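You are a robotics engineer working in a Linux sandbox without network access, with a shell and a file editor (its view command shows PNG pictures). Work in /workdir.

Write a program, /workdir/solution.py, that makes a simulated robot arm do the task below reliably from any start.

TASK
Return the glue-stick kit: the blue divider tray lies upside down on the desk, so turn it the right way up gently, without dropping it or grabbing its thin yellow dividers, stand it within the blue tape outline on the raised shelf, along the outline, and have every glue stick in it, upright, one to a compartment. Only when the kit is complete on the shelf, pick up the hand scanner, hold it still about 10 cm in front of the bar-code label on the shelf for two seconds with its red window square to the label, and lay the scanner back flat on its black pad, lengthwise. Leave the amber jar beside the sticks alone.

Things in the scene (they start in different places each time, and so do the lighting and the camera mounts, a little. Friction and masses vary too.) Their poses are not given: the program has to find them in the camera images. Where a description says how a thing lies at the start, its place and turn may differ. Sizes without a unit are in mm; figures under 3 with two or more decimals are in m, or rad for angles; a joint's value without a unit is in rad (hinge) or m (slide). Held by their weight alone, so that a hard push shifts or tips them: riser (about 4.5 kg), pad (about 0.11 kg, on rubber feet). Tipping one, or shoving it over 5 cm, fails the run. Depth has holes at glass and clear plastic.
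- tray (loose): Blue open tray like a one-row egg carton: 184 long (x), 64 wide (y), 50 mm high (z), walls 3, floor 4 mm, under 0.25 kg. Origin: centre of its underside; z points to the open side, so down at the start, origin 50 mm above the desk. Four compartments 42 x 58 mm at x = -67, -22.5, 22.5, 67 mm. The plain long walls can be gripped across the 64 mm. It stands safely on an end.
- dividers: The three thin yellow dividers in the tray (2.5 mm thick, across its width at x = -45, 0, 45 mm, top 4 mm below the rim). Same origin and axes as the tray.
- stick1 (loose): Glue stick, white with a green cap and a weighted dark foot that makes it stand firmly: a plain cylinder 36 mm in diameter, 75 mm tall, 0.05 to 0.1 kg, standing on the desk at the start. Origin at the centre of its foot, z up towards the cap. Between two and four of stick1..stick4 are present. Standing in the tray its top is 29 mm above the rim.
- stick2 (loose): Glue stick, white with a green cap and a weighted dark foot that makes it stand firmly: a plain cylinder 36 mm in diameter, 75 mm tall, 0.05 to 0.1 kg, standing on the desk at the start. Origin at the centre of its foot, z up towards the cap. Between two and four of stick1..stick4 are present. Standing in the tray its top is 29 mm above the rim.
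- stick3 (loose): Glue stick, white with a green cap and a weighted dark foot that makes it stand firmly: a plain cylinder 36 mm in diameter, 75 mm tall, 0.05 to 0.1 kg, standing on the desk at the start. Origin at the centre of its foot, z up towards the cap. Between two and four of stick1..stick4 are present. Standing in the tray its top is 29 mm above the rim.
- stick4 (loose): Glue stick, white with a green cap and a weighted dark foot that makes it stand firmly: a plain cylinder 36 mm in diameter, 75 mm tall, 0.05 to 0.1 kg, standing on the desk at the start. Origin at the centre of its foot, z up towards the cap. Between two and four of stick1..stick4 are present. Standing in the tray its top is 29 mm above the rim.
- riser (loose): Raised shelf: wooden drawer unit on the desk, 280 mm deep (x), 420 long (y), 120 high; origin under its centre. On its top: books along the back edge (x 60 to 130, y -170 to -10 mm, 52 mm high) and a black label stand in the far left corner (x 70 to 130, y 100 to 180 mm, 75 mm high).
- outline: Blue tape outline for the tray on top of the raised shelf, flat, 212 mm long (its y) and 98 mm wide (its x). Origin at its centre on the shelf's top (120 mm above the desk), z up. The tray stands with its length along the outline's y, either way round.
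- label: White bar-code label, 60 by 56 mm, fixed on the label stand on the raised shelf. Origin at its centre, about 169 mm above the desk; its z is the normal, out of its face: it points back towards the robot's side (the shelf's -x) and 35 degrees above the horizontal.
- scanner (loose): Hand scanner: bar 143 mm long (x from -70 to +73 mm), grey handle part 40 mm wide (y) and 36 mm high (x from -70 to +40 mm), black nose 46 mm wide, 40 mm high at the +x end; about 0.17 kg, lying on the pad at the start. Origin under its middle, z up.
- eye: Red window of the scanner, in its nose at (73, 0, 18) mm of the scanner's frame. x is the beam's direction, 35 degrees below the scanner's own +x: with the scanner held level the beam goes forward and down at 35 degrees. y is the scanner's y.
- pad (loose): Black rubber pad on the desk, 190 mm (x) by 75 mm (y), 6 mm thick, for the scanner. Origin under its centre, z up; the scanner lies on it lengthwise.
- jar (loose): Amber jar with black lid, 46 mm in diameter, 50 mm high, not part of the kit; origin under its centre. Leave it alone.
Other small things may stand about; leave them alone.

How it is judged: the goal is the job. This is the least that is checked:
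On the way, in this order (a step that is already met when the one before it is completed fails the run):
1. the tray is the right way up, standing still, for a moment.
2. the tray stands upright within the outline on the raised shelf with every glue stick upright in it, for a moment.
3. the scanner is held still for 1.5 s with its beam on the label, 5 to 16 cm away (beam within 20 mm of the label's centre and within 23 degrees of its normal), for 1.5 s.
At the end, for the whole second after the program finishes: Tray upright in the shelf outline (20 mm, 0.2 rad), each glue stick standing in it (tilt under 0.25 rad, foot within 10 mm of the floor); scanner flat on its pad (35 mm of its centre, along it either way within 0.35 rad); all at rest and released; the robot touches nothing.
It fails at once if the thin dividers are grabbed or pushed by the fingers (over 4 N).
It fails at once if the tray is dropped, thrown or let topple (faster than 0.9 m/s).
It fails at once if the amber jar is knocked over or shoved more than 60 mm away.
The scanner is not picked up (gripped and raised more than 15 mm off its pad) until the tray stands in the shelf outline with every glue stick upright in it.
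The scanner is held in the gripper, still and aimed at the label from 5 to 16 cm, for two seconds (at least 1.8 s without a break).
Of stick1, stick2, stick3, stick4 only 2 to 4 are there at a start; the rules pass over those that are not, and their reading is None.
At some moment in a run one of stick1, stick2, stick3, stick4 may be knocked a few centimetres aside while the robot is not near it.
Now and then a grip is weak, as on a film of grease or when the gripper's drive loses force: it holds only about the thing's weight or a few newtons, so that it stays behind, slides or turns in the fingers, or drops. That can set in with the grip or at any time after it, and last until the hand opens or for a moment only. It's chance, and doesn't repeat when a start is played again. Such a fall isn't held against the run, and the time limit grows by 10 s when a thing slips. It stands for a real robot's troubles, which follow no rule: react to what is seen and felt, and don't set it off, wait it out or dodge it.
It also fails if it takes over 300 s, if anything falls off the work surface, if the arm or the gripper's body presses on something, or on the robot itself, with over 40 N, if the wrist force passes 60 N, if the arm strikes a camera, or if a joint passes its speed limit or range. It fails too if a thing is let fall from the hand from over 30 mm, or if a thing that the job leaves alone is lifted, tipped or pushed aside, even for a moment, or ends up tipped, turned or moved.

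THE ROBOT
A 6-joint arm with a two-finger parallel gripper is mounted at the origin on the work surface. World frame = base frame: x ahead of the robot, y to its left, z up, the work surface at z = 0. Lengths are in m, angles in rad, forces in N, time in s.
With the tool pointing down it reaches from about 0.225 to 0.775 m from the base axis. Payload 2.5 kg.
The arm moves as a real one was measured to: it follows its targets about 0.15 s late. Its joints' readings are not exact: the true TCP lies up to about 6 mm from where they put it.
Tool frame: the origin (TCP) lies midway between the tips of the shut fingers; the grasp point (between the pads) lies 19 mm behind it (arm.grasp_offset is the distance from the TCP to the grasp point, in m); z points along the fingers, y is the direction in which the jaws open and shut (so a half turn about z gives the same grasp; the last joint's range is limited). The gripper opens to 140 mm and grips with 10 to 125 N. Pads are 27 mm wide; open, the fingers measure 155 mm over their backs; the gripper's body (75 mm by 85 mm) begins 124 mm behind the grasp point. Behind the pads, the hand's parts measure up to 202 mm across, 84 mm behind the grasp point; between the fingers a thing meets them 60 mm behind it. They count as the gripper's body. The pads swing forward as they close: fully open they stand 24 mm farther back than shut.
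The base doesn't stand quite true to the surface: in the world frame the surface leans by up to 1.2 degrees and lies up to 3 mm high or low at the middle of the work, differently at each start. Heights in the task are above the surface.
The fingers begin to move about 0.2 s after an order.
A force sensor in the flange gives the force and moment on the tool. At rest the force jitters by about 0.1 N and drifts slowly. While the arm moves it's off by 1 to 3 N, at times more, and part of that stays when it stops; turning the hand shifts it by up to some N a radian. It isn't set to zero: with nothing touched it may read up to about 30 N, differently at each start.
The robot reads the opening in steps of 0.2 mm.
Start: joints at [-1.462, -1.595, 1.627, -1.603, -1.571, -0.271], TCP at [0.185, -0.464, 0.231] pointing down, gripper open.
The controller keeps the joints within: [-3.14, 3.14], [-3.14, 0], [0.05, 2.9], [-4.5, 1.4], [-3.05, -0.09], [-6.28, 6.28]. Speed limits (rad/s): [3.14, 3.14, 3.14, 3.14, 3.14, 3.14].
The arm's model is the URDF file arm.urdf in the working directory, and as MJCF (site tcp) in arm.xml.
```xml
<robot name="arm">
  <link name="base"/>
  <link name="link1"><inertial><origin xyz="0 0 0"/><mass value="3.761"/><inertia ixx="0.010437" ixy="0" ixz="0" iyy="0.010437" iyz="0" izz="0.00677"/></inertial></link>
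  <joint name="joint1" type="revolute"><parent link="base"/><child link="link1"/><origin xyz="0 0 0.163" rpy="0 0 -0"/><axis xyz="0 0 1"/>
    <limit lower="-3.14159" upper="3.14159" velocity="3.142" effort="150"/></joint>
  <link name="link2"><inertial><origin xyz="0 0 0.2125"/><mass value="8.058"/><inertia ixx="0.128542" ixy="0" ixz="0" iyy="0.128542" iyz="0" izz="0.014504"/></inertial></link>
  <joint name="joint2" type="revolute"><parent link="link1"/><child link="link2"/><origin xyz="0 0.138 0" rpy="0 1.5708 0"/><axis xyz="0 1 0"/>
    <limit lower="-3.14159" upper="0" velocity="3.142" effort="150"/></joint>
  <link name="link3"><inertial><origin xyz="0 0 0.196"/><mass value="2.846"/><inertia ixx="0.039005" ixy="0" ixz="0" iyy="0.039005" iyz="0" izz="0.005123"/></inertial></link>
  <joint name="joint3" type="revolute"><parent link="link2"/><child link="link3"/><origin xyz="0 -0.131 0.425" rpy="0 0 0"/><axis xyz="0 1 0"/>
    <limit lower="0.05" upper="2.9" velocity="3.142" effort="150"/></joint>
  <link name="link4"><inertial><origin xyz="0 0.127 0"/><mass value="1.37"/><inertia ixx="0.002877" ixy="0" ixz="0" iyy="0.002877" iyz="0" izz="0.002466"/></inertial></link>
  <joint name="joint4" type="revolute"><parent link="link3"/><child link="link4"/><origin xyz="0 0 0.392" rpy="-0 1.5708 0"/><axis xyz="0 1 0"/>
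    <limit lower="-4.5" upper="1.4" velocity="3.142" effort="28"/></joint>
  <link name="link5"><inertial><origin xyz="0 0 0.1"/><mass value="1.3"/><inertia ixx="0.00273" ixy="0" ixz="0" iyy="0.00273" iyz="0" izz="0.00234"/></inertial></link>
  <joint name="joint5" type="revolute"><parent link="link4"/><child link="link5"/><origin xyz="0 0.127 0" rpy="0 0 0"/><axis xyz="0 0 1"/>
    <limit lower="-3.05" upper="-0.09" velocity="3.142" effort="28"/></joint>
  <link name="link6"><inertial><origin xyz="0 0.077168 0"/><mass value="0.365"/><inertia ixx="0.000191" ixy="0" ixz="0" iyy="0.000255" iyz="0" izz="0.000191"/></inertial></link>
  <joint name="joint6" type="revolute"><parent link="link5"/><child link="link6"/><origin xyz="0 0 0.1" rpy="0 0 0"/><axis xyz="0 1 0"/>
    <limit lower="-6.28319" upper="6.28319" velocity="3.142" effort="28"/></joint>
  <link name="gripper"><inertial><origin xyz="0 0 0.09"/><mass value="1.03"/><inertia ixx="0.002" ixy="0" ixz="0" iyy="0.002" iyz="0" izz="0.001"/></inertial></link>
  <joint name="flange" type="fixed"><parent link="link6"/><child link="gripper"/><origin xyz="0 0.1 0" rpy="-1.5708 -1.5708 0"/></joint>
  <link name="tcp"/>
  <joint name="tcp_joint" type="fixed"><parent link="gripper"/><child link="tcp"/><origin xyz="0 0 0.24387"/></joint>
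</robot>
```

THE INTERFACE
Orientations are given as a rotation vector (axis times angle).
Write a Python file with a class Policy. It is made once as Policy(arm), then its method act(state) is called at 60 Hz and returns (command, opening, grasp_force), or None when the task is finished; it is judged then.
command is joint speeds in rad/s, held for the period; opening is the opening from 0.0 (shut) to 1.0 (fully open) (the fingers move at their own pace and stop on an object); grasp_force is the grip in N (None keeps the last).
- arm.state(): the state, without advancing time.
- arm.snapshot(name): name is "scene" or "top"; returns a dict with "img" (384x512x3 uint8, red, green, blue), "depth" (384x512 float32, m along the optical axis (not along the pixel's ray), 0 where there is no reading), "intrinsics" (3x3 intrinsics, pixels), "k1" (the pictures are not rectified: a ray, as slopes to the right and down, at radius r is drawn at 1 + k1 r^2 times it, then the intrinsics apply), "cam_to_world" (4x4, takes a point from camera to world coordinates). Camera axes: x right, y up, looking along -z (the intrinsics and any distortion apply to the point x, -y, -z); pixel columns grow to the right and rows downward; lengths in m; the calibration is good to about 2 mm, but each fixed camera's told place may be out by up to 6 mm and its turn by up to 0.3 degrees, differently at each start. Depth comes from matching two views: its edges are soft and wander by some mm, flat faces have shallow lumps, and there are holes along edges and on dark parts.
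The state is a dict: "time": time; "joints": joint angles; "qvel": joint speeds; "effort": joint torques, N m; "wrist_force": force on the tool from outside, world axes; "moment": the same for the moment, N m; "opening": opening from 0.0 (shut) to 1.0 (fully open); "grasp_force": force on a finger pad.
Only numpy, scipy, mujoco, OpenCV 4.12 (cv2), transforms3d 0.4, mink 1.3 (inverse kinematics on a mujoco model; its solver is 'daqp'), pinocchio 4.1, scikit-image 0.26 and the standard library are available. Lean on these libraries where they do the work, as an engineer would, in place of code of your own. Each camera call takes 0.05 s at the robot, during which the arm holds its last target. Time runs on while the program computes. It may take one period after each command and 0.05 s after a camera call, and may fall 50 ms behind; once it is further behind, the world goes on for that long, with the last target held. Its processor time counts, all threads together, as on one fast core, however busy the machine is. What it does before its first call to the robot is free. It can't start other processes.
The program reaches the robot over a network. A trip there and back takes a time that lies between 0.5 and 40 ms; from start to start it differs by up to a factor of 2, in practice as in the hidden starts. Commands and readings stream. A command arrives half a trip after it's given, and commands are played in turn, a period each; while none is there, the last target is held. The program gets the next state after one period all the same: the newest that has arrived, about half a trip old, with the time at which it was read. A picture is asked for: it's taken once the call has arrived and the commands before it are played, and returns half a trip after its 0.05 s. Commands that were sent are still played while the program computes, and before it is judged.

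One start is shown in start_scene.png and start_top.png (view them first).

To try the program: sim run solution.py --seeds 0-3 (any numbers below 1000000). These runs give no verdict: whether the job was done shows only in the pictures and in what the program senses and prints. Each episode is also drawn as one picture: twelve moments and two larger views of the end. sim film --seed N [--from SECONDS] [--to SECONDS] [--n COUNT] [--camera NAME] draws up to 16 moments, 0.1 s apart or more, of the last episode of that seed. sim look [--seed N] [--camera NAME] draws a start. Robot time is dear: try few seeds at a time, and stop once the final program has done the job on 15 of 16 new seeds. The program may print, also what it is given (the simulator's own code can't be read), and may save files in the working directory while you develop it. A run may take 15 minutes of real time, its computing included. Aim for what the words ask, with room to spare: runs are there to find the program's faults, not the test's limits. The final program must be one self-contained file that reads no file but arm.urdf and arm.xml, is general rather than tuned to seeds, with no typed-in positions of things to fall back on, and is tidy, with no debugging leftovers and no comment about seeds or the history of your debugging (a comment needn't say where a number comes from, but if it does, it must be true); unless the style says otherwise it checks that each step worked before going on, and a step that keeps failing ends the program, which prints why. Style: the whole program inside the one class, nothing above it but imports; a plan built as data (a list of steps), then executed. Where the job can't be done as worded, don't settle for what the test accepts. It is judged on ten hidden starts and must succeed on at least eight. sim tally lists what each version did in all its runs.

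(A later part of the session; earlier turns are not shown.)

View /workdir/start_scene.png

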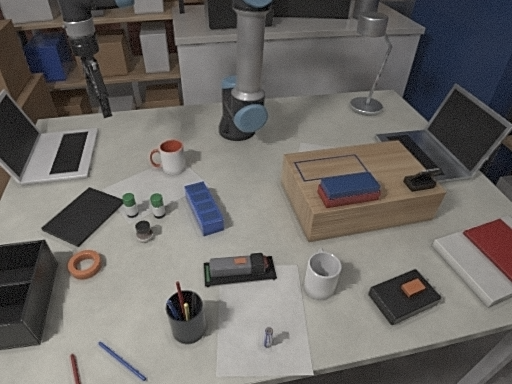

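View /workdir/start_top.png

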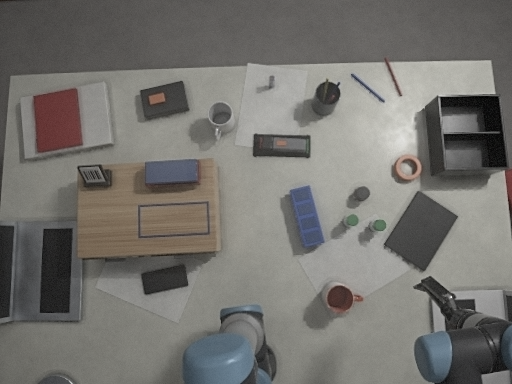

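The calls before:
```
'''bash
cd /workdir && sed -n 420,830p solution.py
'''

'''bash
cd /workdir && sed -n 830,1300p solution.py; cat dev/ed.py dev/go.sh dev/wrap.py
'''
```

```text
        yield from self.place()
        raise self.Setback("the stick would not go into its compartment")

    def release(self):
        held, self.held = self.held, None
        held.left_at, self.last_move = self.tcp(), held
        pose = self.expected[held.name] = self.hand_frame(self.hand()) @ np.linalg.inv(held.grip)
        self.terrain = np.maximum(self.terrain, self.widened(self.heights_of(held.name, pose)))
        yield from self.open_and_withdraw(held.width + 0.022)

    def open_and_withdraw(self, gap):
        yield from self.ramp_fingers(gap)
        clear = self.backed_off(self.hand(), 0.05)
        yield from self.move([clear, np.r_[clear[:2], clear[2] + 0.03, clear[3], 0.0]], self.CARRY)

    def let_go_safely(self):
        """After a setback: sets down what is still in the hand and lifts the hand clear."""
        if self.held:
            try:
                yield from self.lower_to(0.005, 2 * self.CREEP)
                yield from self.release()
            except self.Setback as setback:
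                self.say(f"setback: {setback}")
        self.held = self.last_move = None
        clear = self.hand()
        clear[2] = max(clear[2], min(clear[2] + 0.12, self.PARK[2]))
        yield from self.move([clear], self.CARRY / 2)

    def grip_is_weak(self):
        return self.state["grasp_force"] < 0.6 * self.force

    def hold_is_lost(self):
        return self.held is not None and self.finger_gap() < self.held.width - 0.006

    def check_hold(self):
        if self.hold_is_lost():
            name, self.held = self.held.name, None
            raise self.Setback(f"the {name} slipped from the fingers")

    def shifted_in_hand(self):
        """Looks whether the held thing has slid or turned, and if so corrects the grip's pose."""
        self.check_hold()
        held = self.held
        if held.name == "stick":
            return False
        hand = self.hand_frame(self.hand())

        def slipped(p):
            return hand @ self.frame([p[0], p[3], p[1]], 0, p[2]) @ np.linalg.inv(held.grip)

        for _ in range(2):
            points, borders = self.seen_in_hand(hand)
            if len(points) < 40:
                raise self.Setback(f"the {held.name} is not to be seen in the hand")
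            fits = [self.fit_box(held.name, points, slipped, [0, 0, turn, 0], borders)
                    for turn in (0.0, -0.7, 0.7, -1.4, 1.4)]
            slip, _ = min(fits, key=lambda fit: fit[1] * (1 + 0.3 * abs(fit[0][2])))
            seen = slipped([*slip[:3], 0.0])
            self.say(f"  in hand {len(points)} {np.round(slip * [1000, 1000, 57.3, 1000], 1)} {np.round(1000*(seen-slipped([0]*4))[:3,3],1)}")
            if abs(slip[2]) < 0.11 and np.linalg.norm((seen - slipped([0] * 4))[:3, 3]) < 0.011:
                return False
        self.say(f"the {held.name} has shifted in the hand")
        held.grip, held.taken_at = np.linalg.inv(seen) @ hand, None
        return True

    def hand_for(self, goal):
        """The hand pose that brings the held thing to the goal, or None if there is none."""
        hand = self.hand_pose(goal @ self.held.grip, self.hand()[3])
        return hand if hand is not None and self.reachable(hand) else None

    def learn_offset(self):
        """Compares where the last thing was seen, before and after its move, with the joints.

        It ends midway between the jaws, and across them it keeps its place in the hand.
        """
        move, self.last_move = self.last_move, None
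        if (move is None or move.taken_at is None or move.name == "scanner"
                or max(abs(move.pick[4]), abs(move.place[4])) > 0.1):
            return
        things = [self.tray] if move.name == "tray" else self.sticks
        before, taken, left = move.pose[:3, 3], move.taken_at, move.left_at
        after = min((pose[:3, 3] for pose in things), default=before,
                    key=lambda p: np.linalg.norm(p - left[:3, 3]))

        def in_hand(seen, tcp, axis):
            direction = tcp[:2, axis]
            return self.offset_row(tcp[:3, 3], direction), (tcp[:2, 3] - seen[:2]) @ direction

        (row1, miss1), (row0, miss0) = in_hand(after, left, 0), in_hand(before, taken, 0)
        for row, miss in (in_hand(after, left, 1), (row1 - row0, miss1 - miss0)):
            variance = row @ self.offset_cov @ row + 0.001 ** 2
            surprise = miss - row @ self.offset_xy
            self.say(f"  learn {surprise * 1000:.1f} +- {1000 * variance ** .5:.1f}")
            if surprise ** 2 < 12 * variance:
                gain = self.offset_cov @ row / variance
                self.offset_xy = self.offset_xy + gain * surprise
                self.offset_cov = self.offset_cov - np.outer(gain, row @ self.offset_cov)

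    # ------------------------------------------------------------------ motion

    def travel(self, goal, speed):
        """Moves to the goal, or to just above it, as low as the things on the way allow."""
        start = self.hand()
        length = np.linalg.norm((goal - start) * [1, 1, 1, 0.1, 0.15])
        path = np.linspace(start, goal, int(length / 0.012) + 2)
        body = np.vstack([self.hand_points(self.gap), self.hand_points(self.finger_gap())])
        if self.held:
            load = self.apply(np.linalg.inv(self.held.grip), self.edge_points(self.held.name))
            body = np.vstack([body, load])
        for pose in path:
            points = self.apply(self.hand_frame(pose), body)
            pose[2] += max(0.0, (self.terrain[-1][self.cells(points)] - points[:, 2]).max() + 0.022)
        z = ndimage.grey_dilation(path[:, 2], structure=-0.02 * abs(np.arange(-9.0, 10.0)),
                                  mode="nearest")
        path[:, 2] = np.minimum(np.maximum.accumulate(z), np.maximum.accumulate(z[::-1])[::-1])
        yield from self.move(path[:1], speed / 2)
        yield from self.move(path[1:], speed)

    def lower_to(self, z, speed):
        """Goes straight down to the height z; returns whether something was touched first."""
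        goal = self.hand()
        goal[2] = z
        return (yield from self.move([goal], speed, guard=3.5 if speed < self.NEAR else 6.0))

    def move(self, waypoints, speed, guard=None):
        """Follows straight lines. With a guard (N), stops at a touch and returns True."""
        poses = [self.hand()]
        for waypoint in waypoints:
            steps = int(np.linalg.norm((waypoint - poses[-1]) * [1, 1, 1, 0.1, 0.1]) / 0.015) + 1
            poses += list(np.linspace(poses[-1], waypoint, steps + 1)[1:])
        joints = [self.target]
        for pose in poses[1:]:
            joints.append(self.solve(pose, joints[-1]))
            if joints[-1] is None:
                raise self.Setback("the way leads out of the arm's reach")
        step, joint_step = np.diff(poses, axis=0), abs(np.diff(joints, axis=0))
        if joint_step.max() < 2e-4:
            return False
        durations = np.max([np.linalg.norm(step[:, :3], axis=1) / speed,
                            -step[:, 2] / (self.NEAR if self.held else speed),
                            abs(step[:, 3]) / (4.5 * speed), abs(step[:, 4]) / (2.5 * speed),
                            joint_step.max(axis=1) / 2.0], axis=0)
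        times = np.r_[0, np.cumsum(durations)]
        blend = np.hanning(int(7 + 45 * speed))
        ticks = np.arange(-len(blend), times[-1] * self.RATE + len(blend)) / self.RATE
        targets = np.transpose([np.convolve(np.interp(ticks, times, q), blend / blend.sum(), "valid")
                                for q in np.transpose(joints)])

        ahead = (poses[-1] - poses[0])[:3]
        forces = deque([self.state["wrist_force"]] * 30, maxlen=30)
        for target in [*targets, *[targets[-1]] * (10 if guard else 0)]:
            yield target
            forces.append(self.state["wrist_force"])
            push = forces[-1] - np.median(forces, axis=0)
            if guard and -push @ ahead > guard * np.linalg.norm(ahead):
                yield from self.halt(-0.0004 * ahead / np.linalg.norm(ahead))
                return True
            if self.hold_is_lost():
                yield from self.halt(np.zeros(3))
                self.check_hold()
            if self.held and np.linalg.norm(push) > self.BUMP:
                yield from self.halt(0.001 * push / np.linalg.norm(push))
                raise self.Bump(f"the {self.held.name} ran into something")
        return False

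    def halt(self, relief):
        """Takes the target back to where the lagging arm is, shifted a little to unload it."""
        here = self.hand(self.state["joints"])
        self.halt_height = here[2]
        joints = self.solve(here + np.r_[relief, 0, 0], self.target)
        ticks = int(abs(joints - self.target).max() / 1.5 * self.RATE) + 2
        yield from np.linspace(self.target, joints, ticks + 1)[1:]
        yield from self.settle()

    def settle(self):
        for _ in range(self.RATE // 2):
            if abs(self.state["joints"] - self.target).max() < 5e-4:
                return
            yield self.target

    def wait(self, seconds):
        for _ in range(round(seconds * self.RATE)):
            yield self.target
            self.check_hold()

    def ramp_fingers(self, gap):
        """Opens or shuts the fingers slowly, and waits for them to follow."""
        start = self.finger_gap()
        for self.gap in np.linspace(start, gap, int(abs(gap - start) / 0.07 * self.RATE) + 2):
            yield self.target
        yield from self.wait(0.3)

    def finger_gap(self):
        return self.state["opening"] * self.STROKE

    # ------------------------------------------------------------------ kinematics

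    def offset_row(self, point, direction):
        return np.kron(direction, np.r_[1.0, (point - [0.45, 0.0, 0.1]) / 0.3])

    def offset_at(self, point):
        return np.r_[self.offset_row(point, np.eye(2)) @ self.offset_xy, self.offset_z or 0.0]

    def tcp(self, joints=None):
        """The TCP's frame as the joints give it, in the desk frame."""
        self.kinematics.update(self.target if joints is None else joints)
        tcp = self.kinematics.get_transform_frame_to_world("tcp", "site").as_matrix()
        return np.linalg.inv(self.desk) @ tcp

    def hand(self, joints=None):
        """The hand's pose as the cameras would see it."""
        tcp = self.tcp(joints)
        tcp[:3, 3] -= self.offset_at(tcp[:3, 3] - self.offset_at(tcp[:3, 3]))
        yaw = np.arctan2(tcp[0, 1], -tcp[1, 1])
        yaw += 2 * np.pi * round((self.target[0] - self.target[5] - yaw) / (2 * np.pi))
        return np.r_[tcp[:3, 3], yaw, np.arctan2(-tcp[2, 0], -tcp[2, 2])]

    def hand_pose(self, frame, near_yaw, max_lean=MAX_LEAN):
        """A TCP frame as a hand pose; None unless the jaws are level and the lean is allowed."""
        lean = np.arctan2(-frame[2, 0], -frame[2, 2])
        if abs(frame[2, 1]) > 0.35 or abs(lean) > max_lean:
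            return None
        yaws = np.arctan2(frame[0, 1], -frame[1, 1]) + 2 * np.pi * np.array([-1, 0, 1])
        yaw = min(yaws[abs(yaws) < 4.2], key=lambda y: abs(y - near_yaw) + 0.2 * abs(y))
        return np.r_[frame[:3, 3], yaw, lean]

    def hand_frame(self, hand):
        return self.frame(hand[:3], hand[3], hand[4], np.pi)

    def backed_off(self, hand, distance=0.06):
        return hand - np.r_[distance * self.hand_frame(hand)[:3, 2], 0, 0]

    def solve(self, hand, seed):
        """Joint angles for a hand pose, or None."""
        tcp = self.hand_frame(hand)
        tcp[:3, 3] += self.offset_at(tcp[:3, 3])
        self.tcp_task.set_target(mink.SE3.from_matrix(self.desk @ tcp))
        self.kinematics.update(seed)
        for _ in range(30):
            if abs(self.tcp_task.compute_error(self.kinematics)).max() < 3e-5:
                return self.kinematics.q
            step = mink.solve_ik(self.kinematics, [self.tcp_task], 1.0, "daqp", 1e-6,
                                 limits=self.joint_limits)
            self.kinematics.integrate_inplace(step, min(1.0, 0.4 / (abs(step).max() + 1e-9)))
        return None

    def reachable(self, hand):
        """Whether the arm gets there with its wrist well away from its base and its limits."""
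        wrist = self.backed_off(hand, 0.344)
        bearing = np.arctan2(wrist[1], wrist[0]) - 0.3
        joints = self.solve(hand, np.array([bearing, -1.5, 1.7, -1.8, -1.57, bearing - hand[3]]))
        return (joints is not None and np.hypot(*wrist[:2]) > 0.22
                and joints[2] > 0.3 and -2.85 < joints[4] < -0.3)

    # ------------------------------------------------------------------ shapes and clearance

    @staticmethod
    def frame(position, yaw=0.0, pitch=0.0, roll=0.0):
        frame = np.eye(4)
        frame[:3, :3] = Rotation.from_euler("ZYX", [yaw, pitch, roll]).as_matrix()
        frame[:3, 3] = position
        return frame

    @staticmethod
    def apply(frame, points):
        return np.asarray(points) @ frame[:3, :3].T + frame[:3, 3]

    @staticmethod
    def yaw_of(frame):
        return np.arctan2(frame[1, 0], frame[0, 0])

    @staticmethod
    def nearest_up(pose):
        """The thing's own axis that points most nearly upwards."""
        axis = abs(pose[2, :3]).argmax()
        return np.eye(3)[axis] * np.sign(pose[2, axis])

    @staticmethod
    def corners(size):
        return np.array(list(product((-0.5, 0.5), repeat=3))) * size

    def edge_points(self, name):
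        """Points along a box's four long edges, or along lines down a stick's side."""
        size = self.SIZE[name]
        if name == "stick":
            angles = np.linspace(0, 2 * np.pi, 12, endpoint=False)
            ends = np.c_[np.ones(12), np.cos(angles), np.sin(angles)] * size / 2
        else:
            ends = self.corners(size)[4:]
        return np.linspace(ends, ends * [-1, 1, 1], 13).reshape(-1, 3)

    @staticmethod
    def pad_retreat(gap):
        """How far behind the TCP the fingertips stand; they swing on 0.1 m links."""
        return 0.1 * (np.cos(0.049) - np.sqrt(1 - (gap / 0.2 - 0.049) ** 2))

    def hand_points(self, gap):
        """Points on the outside of the hand and the wrist, in the tool frame."""
        y, z = gap / 2, self.pad_retreat(gap)
        outline = np.array([[0.0135, y, z], [0.0135, y + 0.008, z], [0.0135, y + 0.009, z + 0.03],
                            [0.0135, y + 0.016, z + 0.035], [0.0135, y + 0.016, z + 0.06],
                            [0.019, y + 0.031, z + 0.075], [0.019, max(y + 0.02, 0.055), 0.135],
                            [0.038, 0.065, 0.165], [0.04, 0.045, 0.25], [0.06, 0.06, 0.35]])
        side = np.linspace(outline[:-1], outline[1:], 3, endpoint=False).reshape(-1, 3)
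        return np.vstack([side * [sx, sy, -1] for sx in (-1, 0, 1) for sy in (-1, 1)])

    def cells(self, points):
        index = ((points[:, :2] - self.MAP_ORIGIN) / self.CELL).astype(int)
        return tuple(np.clip(index, 0, np.subtract(self.MAP_SHAPE, 1)).T)

    def level_at(self, points, margin=0.0):
        """Height of the surface, desk or shelf (widened by a margin), under the points."""
        local = (points[..., :2] - self.shelf[:2, 3]) @ self.shelf[:2, :2]
        return self.SHELF_TOP * ((abs(local[..., 0]) < self.SIZE["shelf"][0] / 2 + margin)
                                 & (abs(local[..., 1]) < self.SIZE["shelf"][1] / 2 + margin))

    def make_terrain(self, without=None):
        """Height maps of the scene; in the n-th, everything is widened by n cells.

        Depth blurs thin walls and small tops away, so known things are entered by their shape.
        """
        view = self.views["top"]
        keep = view.valid & (view.xyz[..., 2] > self.level_at(view.xyz, margin=0.010) + 0.010)
        heights = self.bare_heights.copy()
        for name, pose in [("tray", self.tray), *(("stick", stick) for stick in self.sticks)]:
            if without is None or pose is not without[1]:
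                np.maximum(heights, self.heights_of(name, pose), out=heights)
        if without:
            name, pose = without
            keep &= ~self.covered(view, self.apply(pose, self.corners(self.SIZE[name])), 3)
        np.maximum.at(heights, self.cells(view.xyz[keep]), view.xyz[keep][:, 2])
        return self.widened(heights)

    def heights_of(self, name, pose):
        """Height map of a single thing."""
        points = self.apply(pose, self.edge_points(name))
        outline = cv2.convexHull(np.transpose(self.cells(points)[::-1]).astype(np.int32, order="C"))
        return cv2.fillConvexPoly(np.zeros(self.MAP_SHAPE, np.float32), outline, points[:, 2].max())

    @staticmethod
    def widened(heights):
        return np.array([cv2.dilate(heights, cv2.getStructuringElement(
            cv2.MORPH_ELLIPSE, (2 * n + 1, 2 * n + 1))) for n in range(7)])

    def clearance(self, terrain, hand, width, gap):
        """Sideways room for the hand as it comes in open and then closes; negative if none."""
        points = np.vstack([self.hand_points(gap) - [0, 0, back] for back in (0.0, 0.03, 0.06)]
                           + [self.hand_points(width)])
        points = self.apply(self.hand_frame(hand), points)
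        i, j = self.cells(points)
        return self.CELL * ((points[:, 2] > terrain[:, i, j] + 0.003).all(axis=1).sum() - 1)

    # ------------------------------------------------------------------ cameras

    def level_cameras(self):
        """Fits the desk in each camera, and sets up the desk frame and the cameras in it."""
        self.cameras, normals, heights = {}, [], []
        middle = np.array([0.5, 0.0, 0.0])
        for name in ("top", "scene"):
            shot = self.arm.snapshot(name)
            pixels = np.mgrid[:512, :384].T.reshape(-1, 1, 2).astype(np.float32)
            slopes = cv2.undistortPoints(pixels, shot["intrinsics"], np.array([shot["k1"], 0, 0, 0]))
            camera = self.cameras[name] = SimpleNamespace(
                intrinsics=shot["intrinsics"], k1=shot["k1"],
                rays=cv2.convertPointsToHomogeneous(slopes).reshape(384, 512, 3),
                pose=shot["cam_to_world"] @ np.diag([1.0, -1.0, -1.0, 1.0]))
            points = self.apply(camera.pose, camera.rays * shot["depth"][..., None]) - middle
            points = points[(abs(points) < [0.35, 0.55, 0.03]).all(axis=-1)]
            design, inliers = np.c_[points[:, :2], np.ones(len(points))], slice(None)
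            for band in (0.012, 0.007, 0.005, 0.005, 0.005):
                plane = np.linalg.lstsq(design[inliers], points[inliers, 2], rcond=None)[0]
                inliers = abs(design @ plane - points[:, 2]) < band
            normals.append(np.r_[-plane[:2], 1.0] / np.linalg.norm(np.r_[plane[:2], 1.0]))
            heights.append(plane[2])
        self.desk = np.eye(4)
        self.desk[:3, :3] = Rotation.align_vectors(np.mean(normals, axis=0), [0, 0, 1])[0].as_matrix()
        self.desk[:3, 3] = middle + [0, 0, np.mean(heights)] - self.desk[:3, :3] @ middle
        for camera, normal, height in zip(self.cameras.values(), normals, heights):
            told = camera.pose.copy()
            camera.pose = np.linalg.inv(self.desk) @ told
            camera.pose[:3, :3] = Rotation.align_vectors([0, 0, 1], normal)[0].as_matrix() @ told[:3, :3]
            camera.pose[2, 3] = (told[:3, 3] - middle - [0, 0, height]) @ normal

    def look(self, **frames):
        """For each camera named, the mean of some frames: colours (the desk is 1) and points."""
        views = {}
        for name, count in frames.items():
            camera = self.cameras[name]
            shots = [self.arm.snapshot(name) for _ in range(count)]
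            readings = sum((shot["depth"] > 0).astype(np.float32) for shot in shots)
            depth = cv2.medianBlur(sum(shot["depth"] for shot in shots) / np.maximum(readings, 1), 3)
            xyz = cv2.transform(camera.rays * depth[..., None], camera.pose[:3])
            valid = (depth > 0) & (abs(xyz[..., 0] - 0.53) < 0.42) & (abs(xyz[..., 1]) < 0.78)
            smooth = cv2.morphologyEx(depth, cv2.MORPH_GRADIENT, np.ones((5, 5))) < 0.04
            rgb = sum(shot["img"].astype(np.float32) for shot in shots)
            rgb /= np.median(rgb[valid & (abs(xyz[..., 2]) < 0.004)][::20], axis=0)
            r, g, b = cv2.split(rgb)
            views[name] = SimpleNamespace(
                camera=camera, xyz=xyz, valid=valid, smooth=smooth, r=r, g=g, b=b,
                grey=(r + g + b) / 3, blue=b - (r + g) / 2, green=g - (r + b) / 2,
                red=r - 1.2 * g - abs(g - b), orange=r - 1.25 * g)
        return views

    def project(self, view, points):
        camera = view.camera
        local = (points - camera.pose[:3, 3]) @ camera.pose[:3, :3]
        slopes = local[..., :2] / local[..., 2:]
        slopes *= 1 + camera.k1 * (slopes ** 2).sum(axis=-1, keepdims=True)
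        return slopes * np.diag(camera.intrinsics)[:2] + camera.intrinsics[:2, 2]

    @staticmethod
```

```text
    @staticmethod
    def at_height(view, pixels, z):
        """Where the rays of the pixels (a mask or an index) reach the height z."""
        pose = view.camera.pose
        rays = view.camera.rays[pixels] @ pose[:3, :3].T
        return pose[:3, 3] + rays * (z - pose[2, 3]) / rays[..., 2:]

    @staticmethod
    def sample(image, pixels):
        return ndimage.map_coordinates(image, np.moveaxis(pixels, -1, 0)[::-1], order=1, mode="nearest")

    def covered(self, view, points, margin):
        """Mask of the pixels that the points' hull covers, widened by a margin."""
        mask = np.zeros(view.valid.shape, np.uint8)
        cv2.fillConvexPoly(mask, cv2.convexHull(self.project(view, points).round().astype(np.int32)), 1)
        return self.widen(mask, margin)

    @staticmethod
    def widen(mask, margin):
        return cv2.dilate(mask.astype(np.uint8), np.ones((2 * margin + 1,) * 2, np.uint8)) > 0

    def largest_patch(self, mask, what, bridge=1):
        labels, count = ndimage.label(self.widen(mask, bridge))
        if not count:
            raise self.Setback(f"the {what} is not to be seen")
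        return mask & (labels == np.bincount(labels[mask]).argmax())

    @staticmethod
    def blue_mask(view):
        return view.valid & (view.b > 1.15 * view.g) & (view.blue > 0.05)

    @staticmethod
    def green_mask(view):
        return view.valid & (view.g > 1.06 * np.maximum(view.r, view.b)) & (view.green > 0.08)

    # ------------------------------------------------------------------ fitting

    def rectangle(self, points, z):
        """Frame at height z of the smallest rectangle round the points, x along its length."""
        centre, (a, b), angle = cv2.minAreaRect(points[:, :2].astype(np.float32))
        return self.frame([*centre, z], np.radians(angle) + (np.pi / 2 if b > a else 0.0))

    def fit_edges(self, view, pose, parts, reach=0.004, turn=0.03):
        """Slides and turns a pose on its level until its outlines lie on the picture's edges.

        Each part is (corner points, an image that is higher inside their hull than outside).
        """
        probes = []
        for corners, image in parts:
            corners = self.apply(pose, corners)
            pixels = self.project(view, corners)
            hull = cv2.convexHull(pixels.astype(np.float32), returnPoints=False)[:, 0]
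            points, outward = [], []
            for a, b in zip(hull, np.roll(hull, -1)):
                du, dv = pixels[b] - pixels[a]
                length = np.hypot(du, dv)
                count = max(1, round(length))
                shares = (np.arange(count)[:, None] + 0.5) / count
                points.append(corners[a] + shares * (corners[b] - corners[a]))
                outward += [[dv / length, -du / length]] * count
            probes.append((np.vstack(points) - pose[:3, 3], np.array(outward), image))

        def misfit(moves):
            x, y, angle = np.atleast_2d(moves).T[..., None]
            total = 0.0
            for points, outward, image in probes:
                flat = (points[:, 0] + 1j * points[:, 1]) * np.exp(1j * angle * bool(turn)) + x + 1j * y
                moved = np.stack(np.broadcast_arrays(flat.real, flat.imag, points[:, 2]), axis=-1)
                pixels = self.project(view, moved + pose[:3, 3])
                total += (self.sample(image, pixels + outward) - self.sample(image, pixels - outward)).sum(axis=1)
            return total

        shifts = np.arange(-reach, reach + 1e-6, 0.002)
        grid = np.array(list(product(shifts, shifts, np.arange(-turn, turn + 1e-6, 0.015))))
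        best = grid[misfit(grid).argmin()]
        simplex = best + np.vstack([np.zeros(3), np.diag([0.001, 0.001, 0.007])])
        x, y, angle = optimize.minimize(lambda move: misfit(move)[0], best, method="Nelder-Mead", options={
            "initial_simplex": simplex, "xatol": 1e-4, "fatol": 1.0, "maxfev": 80}).x
        fitted = self.frame([0, 0, 0], angle * bool(turn)) @ pose
        fitted[:3, 3] = pose[:3, 3] + [x, y, 0]
        return fitted

    def fit_box(self, name, points, pose_for, guess, borders=()):
        """Fits a thing's box to points on it; returns the parameters and the misfit.

        Each border is (view, pixels that have to lie within the box's outline in that view).
        """
        points = points[::len(points) // 400 + 1]
        corners = self.corners(self.SIZE[name])
        inside_weight = 0.15 if name == "tray" else 1.0

        def distances(parameters):
            pose = pose_for(parameters)
            beyond = abs((points - pose[:3, 3]) @ pose[:3, :3]) - self.SIZE[name] / 2
            parts = [np.linalg.norm(np.maximum(beyond, 0), axis=1)
                     + inside_weight * np.minimum(beyond.max(axis=1), 0)]
            for view, pixels in borders:
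                sides = ConvexHull(self.project(view, self.apply(pose, corners))).equations
                outside = (pixels @ sides[:, :2].T + sides[:, 2]).max(axis=1)
                parts.append(0.005 * np.maximum(outside, 0))
            return np.concatenate(parts)

        fit = optimize.least_squares(distances, guess, loss="cauchy", f_scale=0.004,
                                     x_scale="jac", ftol=1e-3, max_nfev=25)
        return fit.x, fit.cost / len(points)

    def fit_resting(self, name, points, seeds):
        """The pose that fits the points best, made exactly level if it is nearly so."""
        def moved(seed, p):
            return self.frame(seed[:3, 3] + p[:3], *p[3:]) @ self.frame(-seed[:3, 3]) @ seed

        level = [(seed, *self.fit_box(name, points, lambda p: moved(seed, np.r_[p[:2], 0, p[2], 0, 0]),
                                      np.zeros(3))) for seed in seeds]
        seed, p, level_misfit = min(level, key=lambda fit: fit[2])
        pose = moved(seed, np.r_[p[:2], 0, p[2], 0, 0])
        p, free_misfit = self.fit_box(name, points, partial(moved, pose), np.zeros(6))
        self.say(f"  rest {name} {level_misfit*1e6:.2f} {free_misfit*1e6:.2f} {np.round(p*[1e3,1e3,1e3,57,57,57],1)}")
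        if np.hypot(p[4], p[5]) > 0.15 and free_misfit < 0.5 * level_misfit:
            return moved(pose, p)
        return pose

    # ------------------------------------------------------------------ finding things

    def survey(self):
        """Finds what stays put (shelf, outline, label, pad) and then the loose things."""
        self.level_cameras()
        views = self.look(top=3, scene=3)
        self.find_shelf(views["top"])
        outlines = [self.find_outline(view) for view in views.values()]
        shared = (outlines[0][:3, 3] + outlines[1][:3, 3]) / 2
        for camera, outline in zip(self.cameras.values(), outlines):
            camera.pose[:3, 3] += shared - outline[:3, 3]
        self.shelf[:3, 3] += shared - outlines[0][:3, 3]
        self.outline = outlines[0]
        self.outline[:3, 3] = shared

        centres = (np.indices(self.MAP_SHAPE).transpose(1, 2, 0) + 0.5) * self.CELL + self.MAP_ORIGIN
        self.bare_heights = self.level_at(centres).astype(np.float32)
        for view in views.values():
            on_shelf = (self.level_at(view.xyz) > 0) & (view.xyz[..., 2] > self.SHELF_TOP - 0.02)
            view.camera.other_blue = self.widen(self.blue_mask(view) & on_shelf, 2)
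        self.expected, self.tray_correction = {}, np.eye(4)
        self.observe()
        self.find_label(self.views["top"])
        self.find_pad(self.views["top"])
        if not self.sticks:
            raise self.Setback("no glue stick is to be seen")

    def observe(self):
        """A look with the arm out of the way: the terrain, the tray and the sticks."""
        self.views = self.look(top=3, scene=2)
        hand = self.hand()
        for view in self.views.values():
            z = view.xyz[..., 2]
            arm = (z > 0.33) | ((z > hand[2] - 0.02) & (np.hypot(view.xyz[..., 0] - hand[0],
                                                                view.xyz[..., 1] - hand[1]) < 0.13))
            view.valid &= ~self.widen(arm & view.valid, 3)
            view.relief = np.where(view.valid, z - self.level_at(view.xyz), 0.0)
        self.sticks = self.find_sticks()
        self.tray = self.find_tray()
        self.terrain = self.make_terrain()
        self.learn_offset()

    def find_shelf(self, view):
        wood = view.valid & (abs(view.xyz[..., 2] - self.SHELF_TOP) < 0.012) & (view.r > 1.15 * view.b)
        points = self.at_height(view, self.largest_patch(wood, "shelf"), self.SHELF_TOP)
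        shelf = self.rectangle(points, self.SHELF_TOP)
        shelf = shelf @ self.frame([0, 0, 0], -np.pi / 2 * np.sign(shelf[1, 0]))
        block = self.corners(self.SIZE["shelf"]) - [0, 0, self.SHELF_TOP / 2]
        self.shelf = self.fit_edges(view, shelf, [(block, np.clip(view.r - view.b, 0, 0.2))], reach=0.010)

    def find_outline(self, view):
        kernel = np.ones((7, 7))
        dark = cv2.morphologyEx(view.grey, cv2.MORPH_BLACKHAT, kernel)
        bluer = cv2.morphologyEx(view.blue, cv2.MORPH_TOPHAT, kernel)
        tape = ((abs(view.xyz[..., 2] - self.SHELF_TOP) < 0.010) & (self.level_at(view.xyz) > 0)
                & (dark > 0.05) & (bluer > 0.025))
        points = self.at_height(view, self.largest_patch(tape, "outline"), self.SHELF_TOP)
        outline = self.frame(self.rectangle(points, self.SHELF_TOP)[:3, 3], self.yaw_of(self.shelf))
        outer, inner = (self.corners(self.SIZE["outline"] + [w, w, 0]) for w in (0.004, -0.006))
        return self.fit_edges(view, outline, [(outer, -view.grey), (inner, view.grey)], reach=0.012)

    def find_label(self, view):
        """The label's centre, with the shelf's axes; the search starts at its stand."""
        guess = self.shelf @ self.frame([0.10, 0.14, self.LABEL_HEIGHT - self.SHELF_TOP])
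        face = self.apply(self.frame([0, 0, 0], 0, self.BEAM_DIP), self.corners([0, 0.060, 0.056]))
        self.label = self.fit_edges(view, guess, [(face, view.grey)], reach=0.016, turn=0)

    def find_pad(self, view):
        scanner = self.find_scanner()
        guess = self.frame([*scanner[:2, 3], self.SIZE["pad"][2] / 2], self.yaw_of(scanner))
        self.pad = self.fit_edges(view, guess, [(self.corners(self.SIZE["pad"]), -view.grey)],
                                  reach=0.020, turn=0.15)

    def tray_mask(self, view):
        blue = (self.blue_mask(view) & ~view.camera.other_blue).astype(np.uint8)
        return view.valid & (cv2.morphologyEx(blue, cv2.MORPH_CLOSE, np.ones((11, 11))) > 0)

    def find_tray(self):
        top = self.views["top"]
        seen = top.xyz[self.largest_patch(self.tray_mask(top) & (top.relief > 0.012), "tray", 5)]
        centre = np.median(seen, axis=0)
        points = np.vstack([view.xyz[self.tray_mask(view) & view.smooth & (view.relief > 0.010)]
                            for view in self.views.values()])
        points = points[np.linalg.norm(points[:, :2] - centre[:2], axis=1) < 0.16]
        level, size = self.level_at(centre), self.SIZE["tray"]
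        height = np.percentile(seen[:, 2], 85) - level
        outline = self.rectangle(seen, level)
        if height > 0.13:
            seeds = [self.frame([*centre[:2], level + size[0] / 2], yaw, -np.pi / 2)
                     for yaw in np.arange(4) * np.pi / 4]
        elif height > 0.058:
            seeds = [outline @ self.frame([0, 0, size[1] / 2], roll=np.pi / 2)]
        else:
            seeds = [outline @ self.frame([0, 0, size[2] / 2])]
        tray = self.fit_resting("tray", points, seeds)
        if abs(tray[2, :3]).max() > 0.999:
            tray = self.fit_edges(top, tray, [(self.corners(size), top.blue)], reach=0.006, turn=0.06)
        tray = self.open_side(tray)
        if tray[2, 2] < 0.999:
            return tray
        if not any(np.linalg.norm((stick - tray)[:3, 3]) < 0.085 for stick in self.sticks):
            fitted = self.fit_dividers(top, tray)
            self.tray_correction = fitted @ np.linalg.inv(tray)
            return fitted
        # Sticks hide the dividers, so the pose found before stands unless the tray has moved.
        tray = self.tray_correction @ tray
        moved = np.linalg.inv(self.tray) @ tray
        self.say(f"  moved {np.round(1000*moved[:3,3],1)} {moved[1,0]:.3f}")
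        return self.tray if np.linalg.norm(moved[:3, 3]) < 0.004 and abs(moved[1, 0]) < 0.04 else tray

    def fit_dividers(self, view, tray):
        """Refines the upright tray's pose by its dividers, which are sharper than its colour.

        Across, each shows as four bands: floor, top edge, side face (no brighter), floor.
        """
        top, height, half = 0.021, 0.042, 0.00125
        bars = [(self.corners([0.007, 0.058, 0]) + [x, 0, top], view.grey) for x in self.DIVIDERS]
        tray = self.fit_edges(view, tray, bars, turn=0)
        eye = self.apply(np.linalg.inv(tray), view.camera.pose[:3, 3])
        shifts = np.arange(-0.007, 0.007, 0.0002)
        misfit = np.zeros(len(shifts))
        for x in self.DIVIDERS:
            slope = (eye[0] - x) / (eye[2] - top)
            side = np.sign(slope) * half + slope * height
            patch = self.corners([0.024 + abs(side), 0.034, 0]) + [x + side / 2, 0, top]
            pixels = self.covered(view, self.apply(tray, patch), 0)
            along = self.apply(np.linalg.inv(tray), self.at_height(view, pixels, tray[2, 3] + top))[:, 0]
            for i, shift in enumerate(shifts):
                edges = x + shift + np.sign(side) * np.array([-half, half, abs(side)])
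                rise, fall, foot = special.ndtr(np.sign(side) * (along[:, None] - edges) / 0.0015).T
                bands = np.c_[1 - rise, rise - fall, rise - foot, foot]
                misfit[i] += optimize.nnls(bands, view.grey[pixels])[1] ** 2
        self.say(f"  dividers {1000*shifts[misfit.argmin()]*np.sign(tray[1,0]):.1f}")
        return tray @ self.frame([shifts[misfit.argmin()], 0, 0])

    def open_side(self, tray):
        """Turns the pose so that its z points to the side on which the dividers show."""
        edges = np.array(list(product(self.DIVIDERS, (-0.015, 0.0, 0.015), [0.018])))

        def evidence(pose):
            total = 0.0
            for view in self.views.values():
                sight = view.camera.pose[:3, 3] - pose[:3, 3]
                if pose[:3, 2] @ sight > 0.1 * np.linalg.norm(sight):
                    yellow = -cv2.erode(view.blue, np.ones((5, 5)))
                    total += np.median(self.sample(yellow, self.project(view, self.apply(pose, edges)))) + 0.05
            return total

        self.say(f"  open {evidence(tray):.2f} {evidence(tray @ self.frame([0, 0, 0], roll=np.pi)):.2f}")
        return max((tray, tray @ self.frame([0, 0, 0], roll=np.pi)), key=evidence)

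    def find_sticks(self):
        view = self.views["top"]
        length, diameter, _ = self.SIZE["stick"]
        mask = self.green_mask(view) & (view.relief > 0.018)
        thickness = cv2.distanceTransform(mask.astype(np.uint8), cv2.DIST_L2, 5)
        thickness = cv2.GaussianBlur(thickness, (3, 3), 0)
        angles = np.linspace(0, 2 * np.pi, 32, endpoint=False)
        cap = np.array([[x, diameter / 2 * np.cos(a), diameter / 2 * np.sin(a)]
                        for x in (length / 2 - self.CAP_LENGTH, length / 2) for a in angles])
        sticks = []
        while thickness.max() > 2.2:
            row, column = np.unravel_index(thickness.argmax(), thickness.shape)
            cv2.circle(thickness, (int(column), int(row)), 9, 0, -1)
            top = np.median(view.xyz[row - 1:row + 2, column - 1:column + 2, 2])
            centre = self.at_height(view, (row, column), top - 0.005)
            level = self.level_at(centre)

            # A lying stick shows its white body beside the cap, at the cap's height.
            outward = np.c_[np.cos(angles), np.sin(angles), 0 * angles]
            pixels = self.project(view, centre + outward[:, None] * np.linspace(0.02, 0.045, 6)[:, None])
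            body = ((abs(self.sample(view.xyz[..., 2], pixels) - top) < 0.012)
                    & (self.sample(np.minimum(view.r, view.b), pixels) > 0.7)).mean(axis=1)
            if top - level < 0.058 or body.max() > 0.8:
                away = (body ** 4 + 1e-9) @ outward
                axis = np.arctan2(-away[1], -away[0])
                z = level + diameter / 2 if top - level < 0.045 else top - diameter / 2
                sticks.append(self.frame([*centre[:2], z], axis)
                              @ self.frame([(self.CAP_LENGTH - length) / 2, 0, 0]))
            else:
                z = level + length / 2 if top - level < length + 0.013 else top - length / 2
                stick = self.frame([*centre[:2], z], 0, -np.pi / 2)
                sticks.append(self.fit_edges(view, stick, [(cap, view.green)], reach=0.006, turn=0))
        return sticks

    def sticks_moved(self):
        """Whether a green cap shows where there was none at the last look."""
        for name, view in self.look(top=1, scene=1).items():
            before = self.views[name]
            known = self.widen(before.green > 0.06, 2)
            fresh = self.green_mask(view) & before.valid & ~known & (view.xyz[..., 2] > 0.02)
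            if ndimage.binary_opening(fresh, np.ones((2, 2))).sum() > 12:
                return True
        return False

    def find_scanner(self):
        """The scanner's pose: a bar of its size, with its marks telling the ends and sides."""
        view, size = self.views["top"], self.SIZE["scanner"]
        points = np.vstack([v.xyz[v.relief > 0.02] for v in self.views.values()])

        def points_near(pose):
            local = self.apply(np.linalg.inv(pose), points)
            return points[(abs(local) < size / 2 + 0.015).all(axis=1)]

        seed = self.expected.get("scanner")
        standing = (seed is not None and abs(seed[2, 0]) > 0.9
                    and (points_near(seed)[:, 2] > seed[2, 3]).sum() > 40)
        if not standing:
            seed = self.find_bar(view, size)
        pose = self.fit_resting("scanner", points_near(seed), [seed])
        turned = [pose @ self.frame([0, 0, 0], yaw, 0, roll * np.pi / 2)
                  for yaw in ((0,) if standing else (0, np.pi)) for roll in range(4)]
        self.say(f"  scanner {np.round([self.scanner_marks(t) for t in turned],2)}")
        pose = max(turned, key=self.scanner_marks)
        button = self.apply(pose, self.BUTTON)
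        miss = self.spot_miss(view, view.orange, button)
        if self.is_upright(pose) and miss is not None:
            per_mm = self.project(view, button + 0.001 * np.eye(3)[:2]) - self.project(view, button)
            self.say(f"  button {np.round(miss @ np.linalg.inv(per_mm) @ pose[:2,:2],1)}")
            pose[:2, 3] += 0.001 * miss @ np.linalg.inv(per_mm)
        return pose

    def find_bar(self, view, size):
        """The best match for a bar of this size lying by itself on the desk or the shelf."""
        raised = (abs(view.relief - size[2]) < 0.017) & ~self.blue_mask(view)
        bar = np.zeros(self.MAP_SHAPE, np.float32)
        bar[self.cells(view.xyz[raised])] = 1
        grid = (np.indices((49, 49)).transpose(1, 2, 0) - 24) * self.CELL
        matches = []
        for yaw in np.arange(0, np.pi, np.pi / 18):
            beyond = (abs(grid @ self.frame([0, 0, 0], yaw)[:2, :2]) - size[:2] / 2).max(axis=-1)
            inner, ring = beyond < -0.003, abs(beyond - 0.014) < 0.007
            score = cv2.filter2D(bar, -1, inner / inner.sum() - 1.5 * ring / ring.sum())
            matches.append((score.max(), np.unravel_index(score.argmax(), score.shape), yaw))
        score, cell, yaw = max(matches)
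        self.say(f"  scanner bar {score:.2f}")
        if score < 0.7:
            raise self.Setback("the scanner is not to be seen")
        centre = (np.array(cell) + 0.5) * self.CELL + self.MAP_ORIGIN
        level = self.level_at(centre)
        if self.pad is None or np.linalg.norm(centre - self.pad[:2, 3]) < 0.04:
            level += self.SIZE["pad"][2]
        return self.frame([*centre, level + size[2] / 2], yaw)

    def scanner_marks(self, pose):
        """How well the black nose and the orange button show where this pose puts them."""
        top = self.views["top"]
        ends = self.apply(pose, [[-0.052, 0, 0], [0.052, 0, 0]]) + [0, 0, self.BUTTON[2]]
        tail, nose = self.sample(cv2.blur(top.grey, (3, 3)), self.project(top, ends))
        total = (tail - nose) / (tail + nose)
        button = self.apply(pose, self.BUTTON)
        for view in self.views.values():
            sight = view.camera.pose[:3, 3] - button
            if pose[:3, 2] @ sight > 0.2 * np.linalg.norm(sight):
                pixels = self.project(view, button) + np.mgrid[-1:2, -1:2].reshape(2, -1).T
                total += self.sample(view.r - view.g, pixels).max() - 0.06
        return total

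    def seen_in_hand(self, hand):
        """The points that can belong to the held tray or scanner, and the tray's borders."""
        name, points, borders = self.held.name, [], []
        for view in self.look(top=2, scene=2).values():
            coloured = self.tray_mask(view) if name == "tray" else view.valid
            mask = coloured & view.smooth
            near = view.xyz[mask]
            x, y, z = self.apply(np.linalg.inv(hand), near).T
            on_hand = ((abs(x) < 0.028) & (z < 0.01)) | ((abs(x) < 0.05) & (z < -0.08))
            mask[mask] = (~on_hand & (abs(y) < self.held.width / 2 + 0.008)
                          & (np.hypot(x, z) < self.SIZE[name][0])
                          & (near[:, 2] > self.terrain[2][self.cells(near)] + 0.010))
            mask = ndimage.binary_opening(mask, np.ones((2, 2)))
            points.append(view.xyz[mask])
            if name == "tray":
                patch = coloured & self.widen(mask, 4)
                borders.append((view, np.argwhere(patch & self.widen(~patch, 1))[:, ::-1]))
        return np.vstack(points), borders

    def window_shows_at(self, scanner):
        """Whether the red window is seen where this pose of the scanner puts it."""
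        view = self.look(scene=2)["scene"]
        miss = self.spot_miss(view, view.red, self.apply(scanner, self.WINDOW))
        self.say(f"  window {miss}")
        return miss is not None and abs(miss[0]) < 4.0 and abs(miss[1]) < 2.5

    def spot_miss(self, view, image, point):
        """Pixels from where the point projects to the middle of a bright spot near it, or None."""
        offsets = np.mgrid[-9:10, -9:10].reshape(2, -1).T
        values = self.sample(image, self.project(view, point) + offsets)
        if values.max() < 0.03:
            return None
        return np.average(offsets, axis=0, weights=np.maximum(values - values.max() / 2, 0))
s=open('/workdir/solution.py').read()
def rep(a,b):
    global s
    assert s.count(a)==1,(s.count(a),a)
    s=s.replace(a,b)
def between(a,b,new):
    global s
    i=s.index(a);j=s.index(b,i) if b else len(s);s=s[:i]+new+s[j:]
def save(): open('/workdir/solution.py','w').write(s)
cd /workdir; cat solution.py dev/wrap.py $2 > dev/run.py; sim run dev/run.py --seeds $1

import pickle, time, os, traceback
_Base=Policy
class Policy(_Base):
    def __init__(s,arm):
        s.id='%d'%(time.time_ns()//1000%10**9); print('id',s.id); s.tr=[]; s.n=0; s.flag=None
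        outer=s
        class A:
            def state(a): return arm.state()
            def snapshot(a,n):
                sh=arm.snapshot(n); d=dict(sh); d['depth']=(sh['depth']*10000).clip(0,65535).astype('u2'); outer.buf.append((n,d)); return sh
        s.buf=[]
        super().__init__(A())
    def look(s,**k):
        v=super().look(**k)
        h=s.held
        pickle.dump(dict(t=s.state['time'],k=k,shots=s.buf,q=s.target,off=(s.offset_xy,s.offset_z),expected=dict(getattr(s,'expected',{})),held=h and dict(name=h.name,grip=h.grip,width=h.width)),open('data/r_%s_%03d.pkl'%(s.id,s.n),'wb'));s.n+=1;s.buf=[]
        return v
    def pick(s,g):
        if g: s.say('  grasp %s room %.0f gap %.0f pick %s place %s'%(g.name,g.room*1e3,g.gap*1e3,np.round(g.pick,3),np.round(g.place,3)))
        yield from super().pick(g)
        s.say('  lifted w %.1f F %.0f'%(g.width*1e3,s.state['grasp_force']))
    def release(s):
        s.say('  release dz %.1f F %.0f'%(1e3*(s.hand()[2]-s.held.place[2]),s.state['grasp_force']))
        yield from super().release()
    def observe(s):
        super().observe()
        e=s.expected.get('tray',s.tray)
        s.say('  tray %s up %s vs exp %s | sticks %s'%(np.round(s.tray[:3,3],3),np.round(s.tray[2,:3],2),np.round(1e3*(s.tray-e)[:3,3],1),[tuple(np.round(1e3*(np.linalg.inv(s.tray)@k)[:2,3],1).tolist())+(s.compartment_of(k),) if s.compartment_of(k) is not None else tuple(np.round(k[:3,3],3).tolist()) for k in s.sticks]))
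    def act(s,st):
        try: r=super().act(st)
        except Exception: traceback.print_exc(file=__import__('sys').stdout); r=None
        s.tr.append(np.r_[st['time'],st['wrist_force'],st['moment'],st['opening']*.14,s.gap,st['grasp_force'],s.held is not None,st['joints']])
        if s.held and hasattr(s.held,'taken_at') and st['grasp_force']<.6*s.force and s.flag is not s.held:
            s.flag=s.held;s.say('  !! grip force low %.1f gap %.1f'%(st['grasp_force'],st['opening']*140))
        if r is None or len(s.tr)%120==0: np.save('data/t_%s.npy'%s.id,np.array(s.tr))
        return r
```

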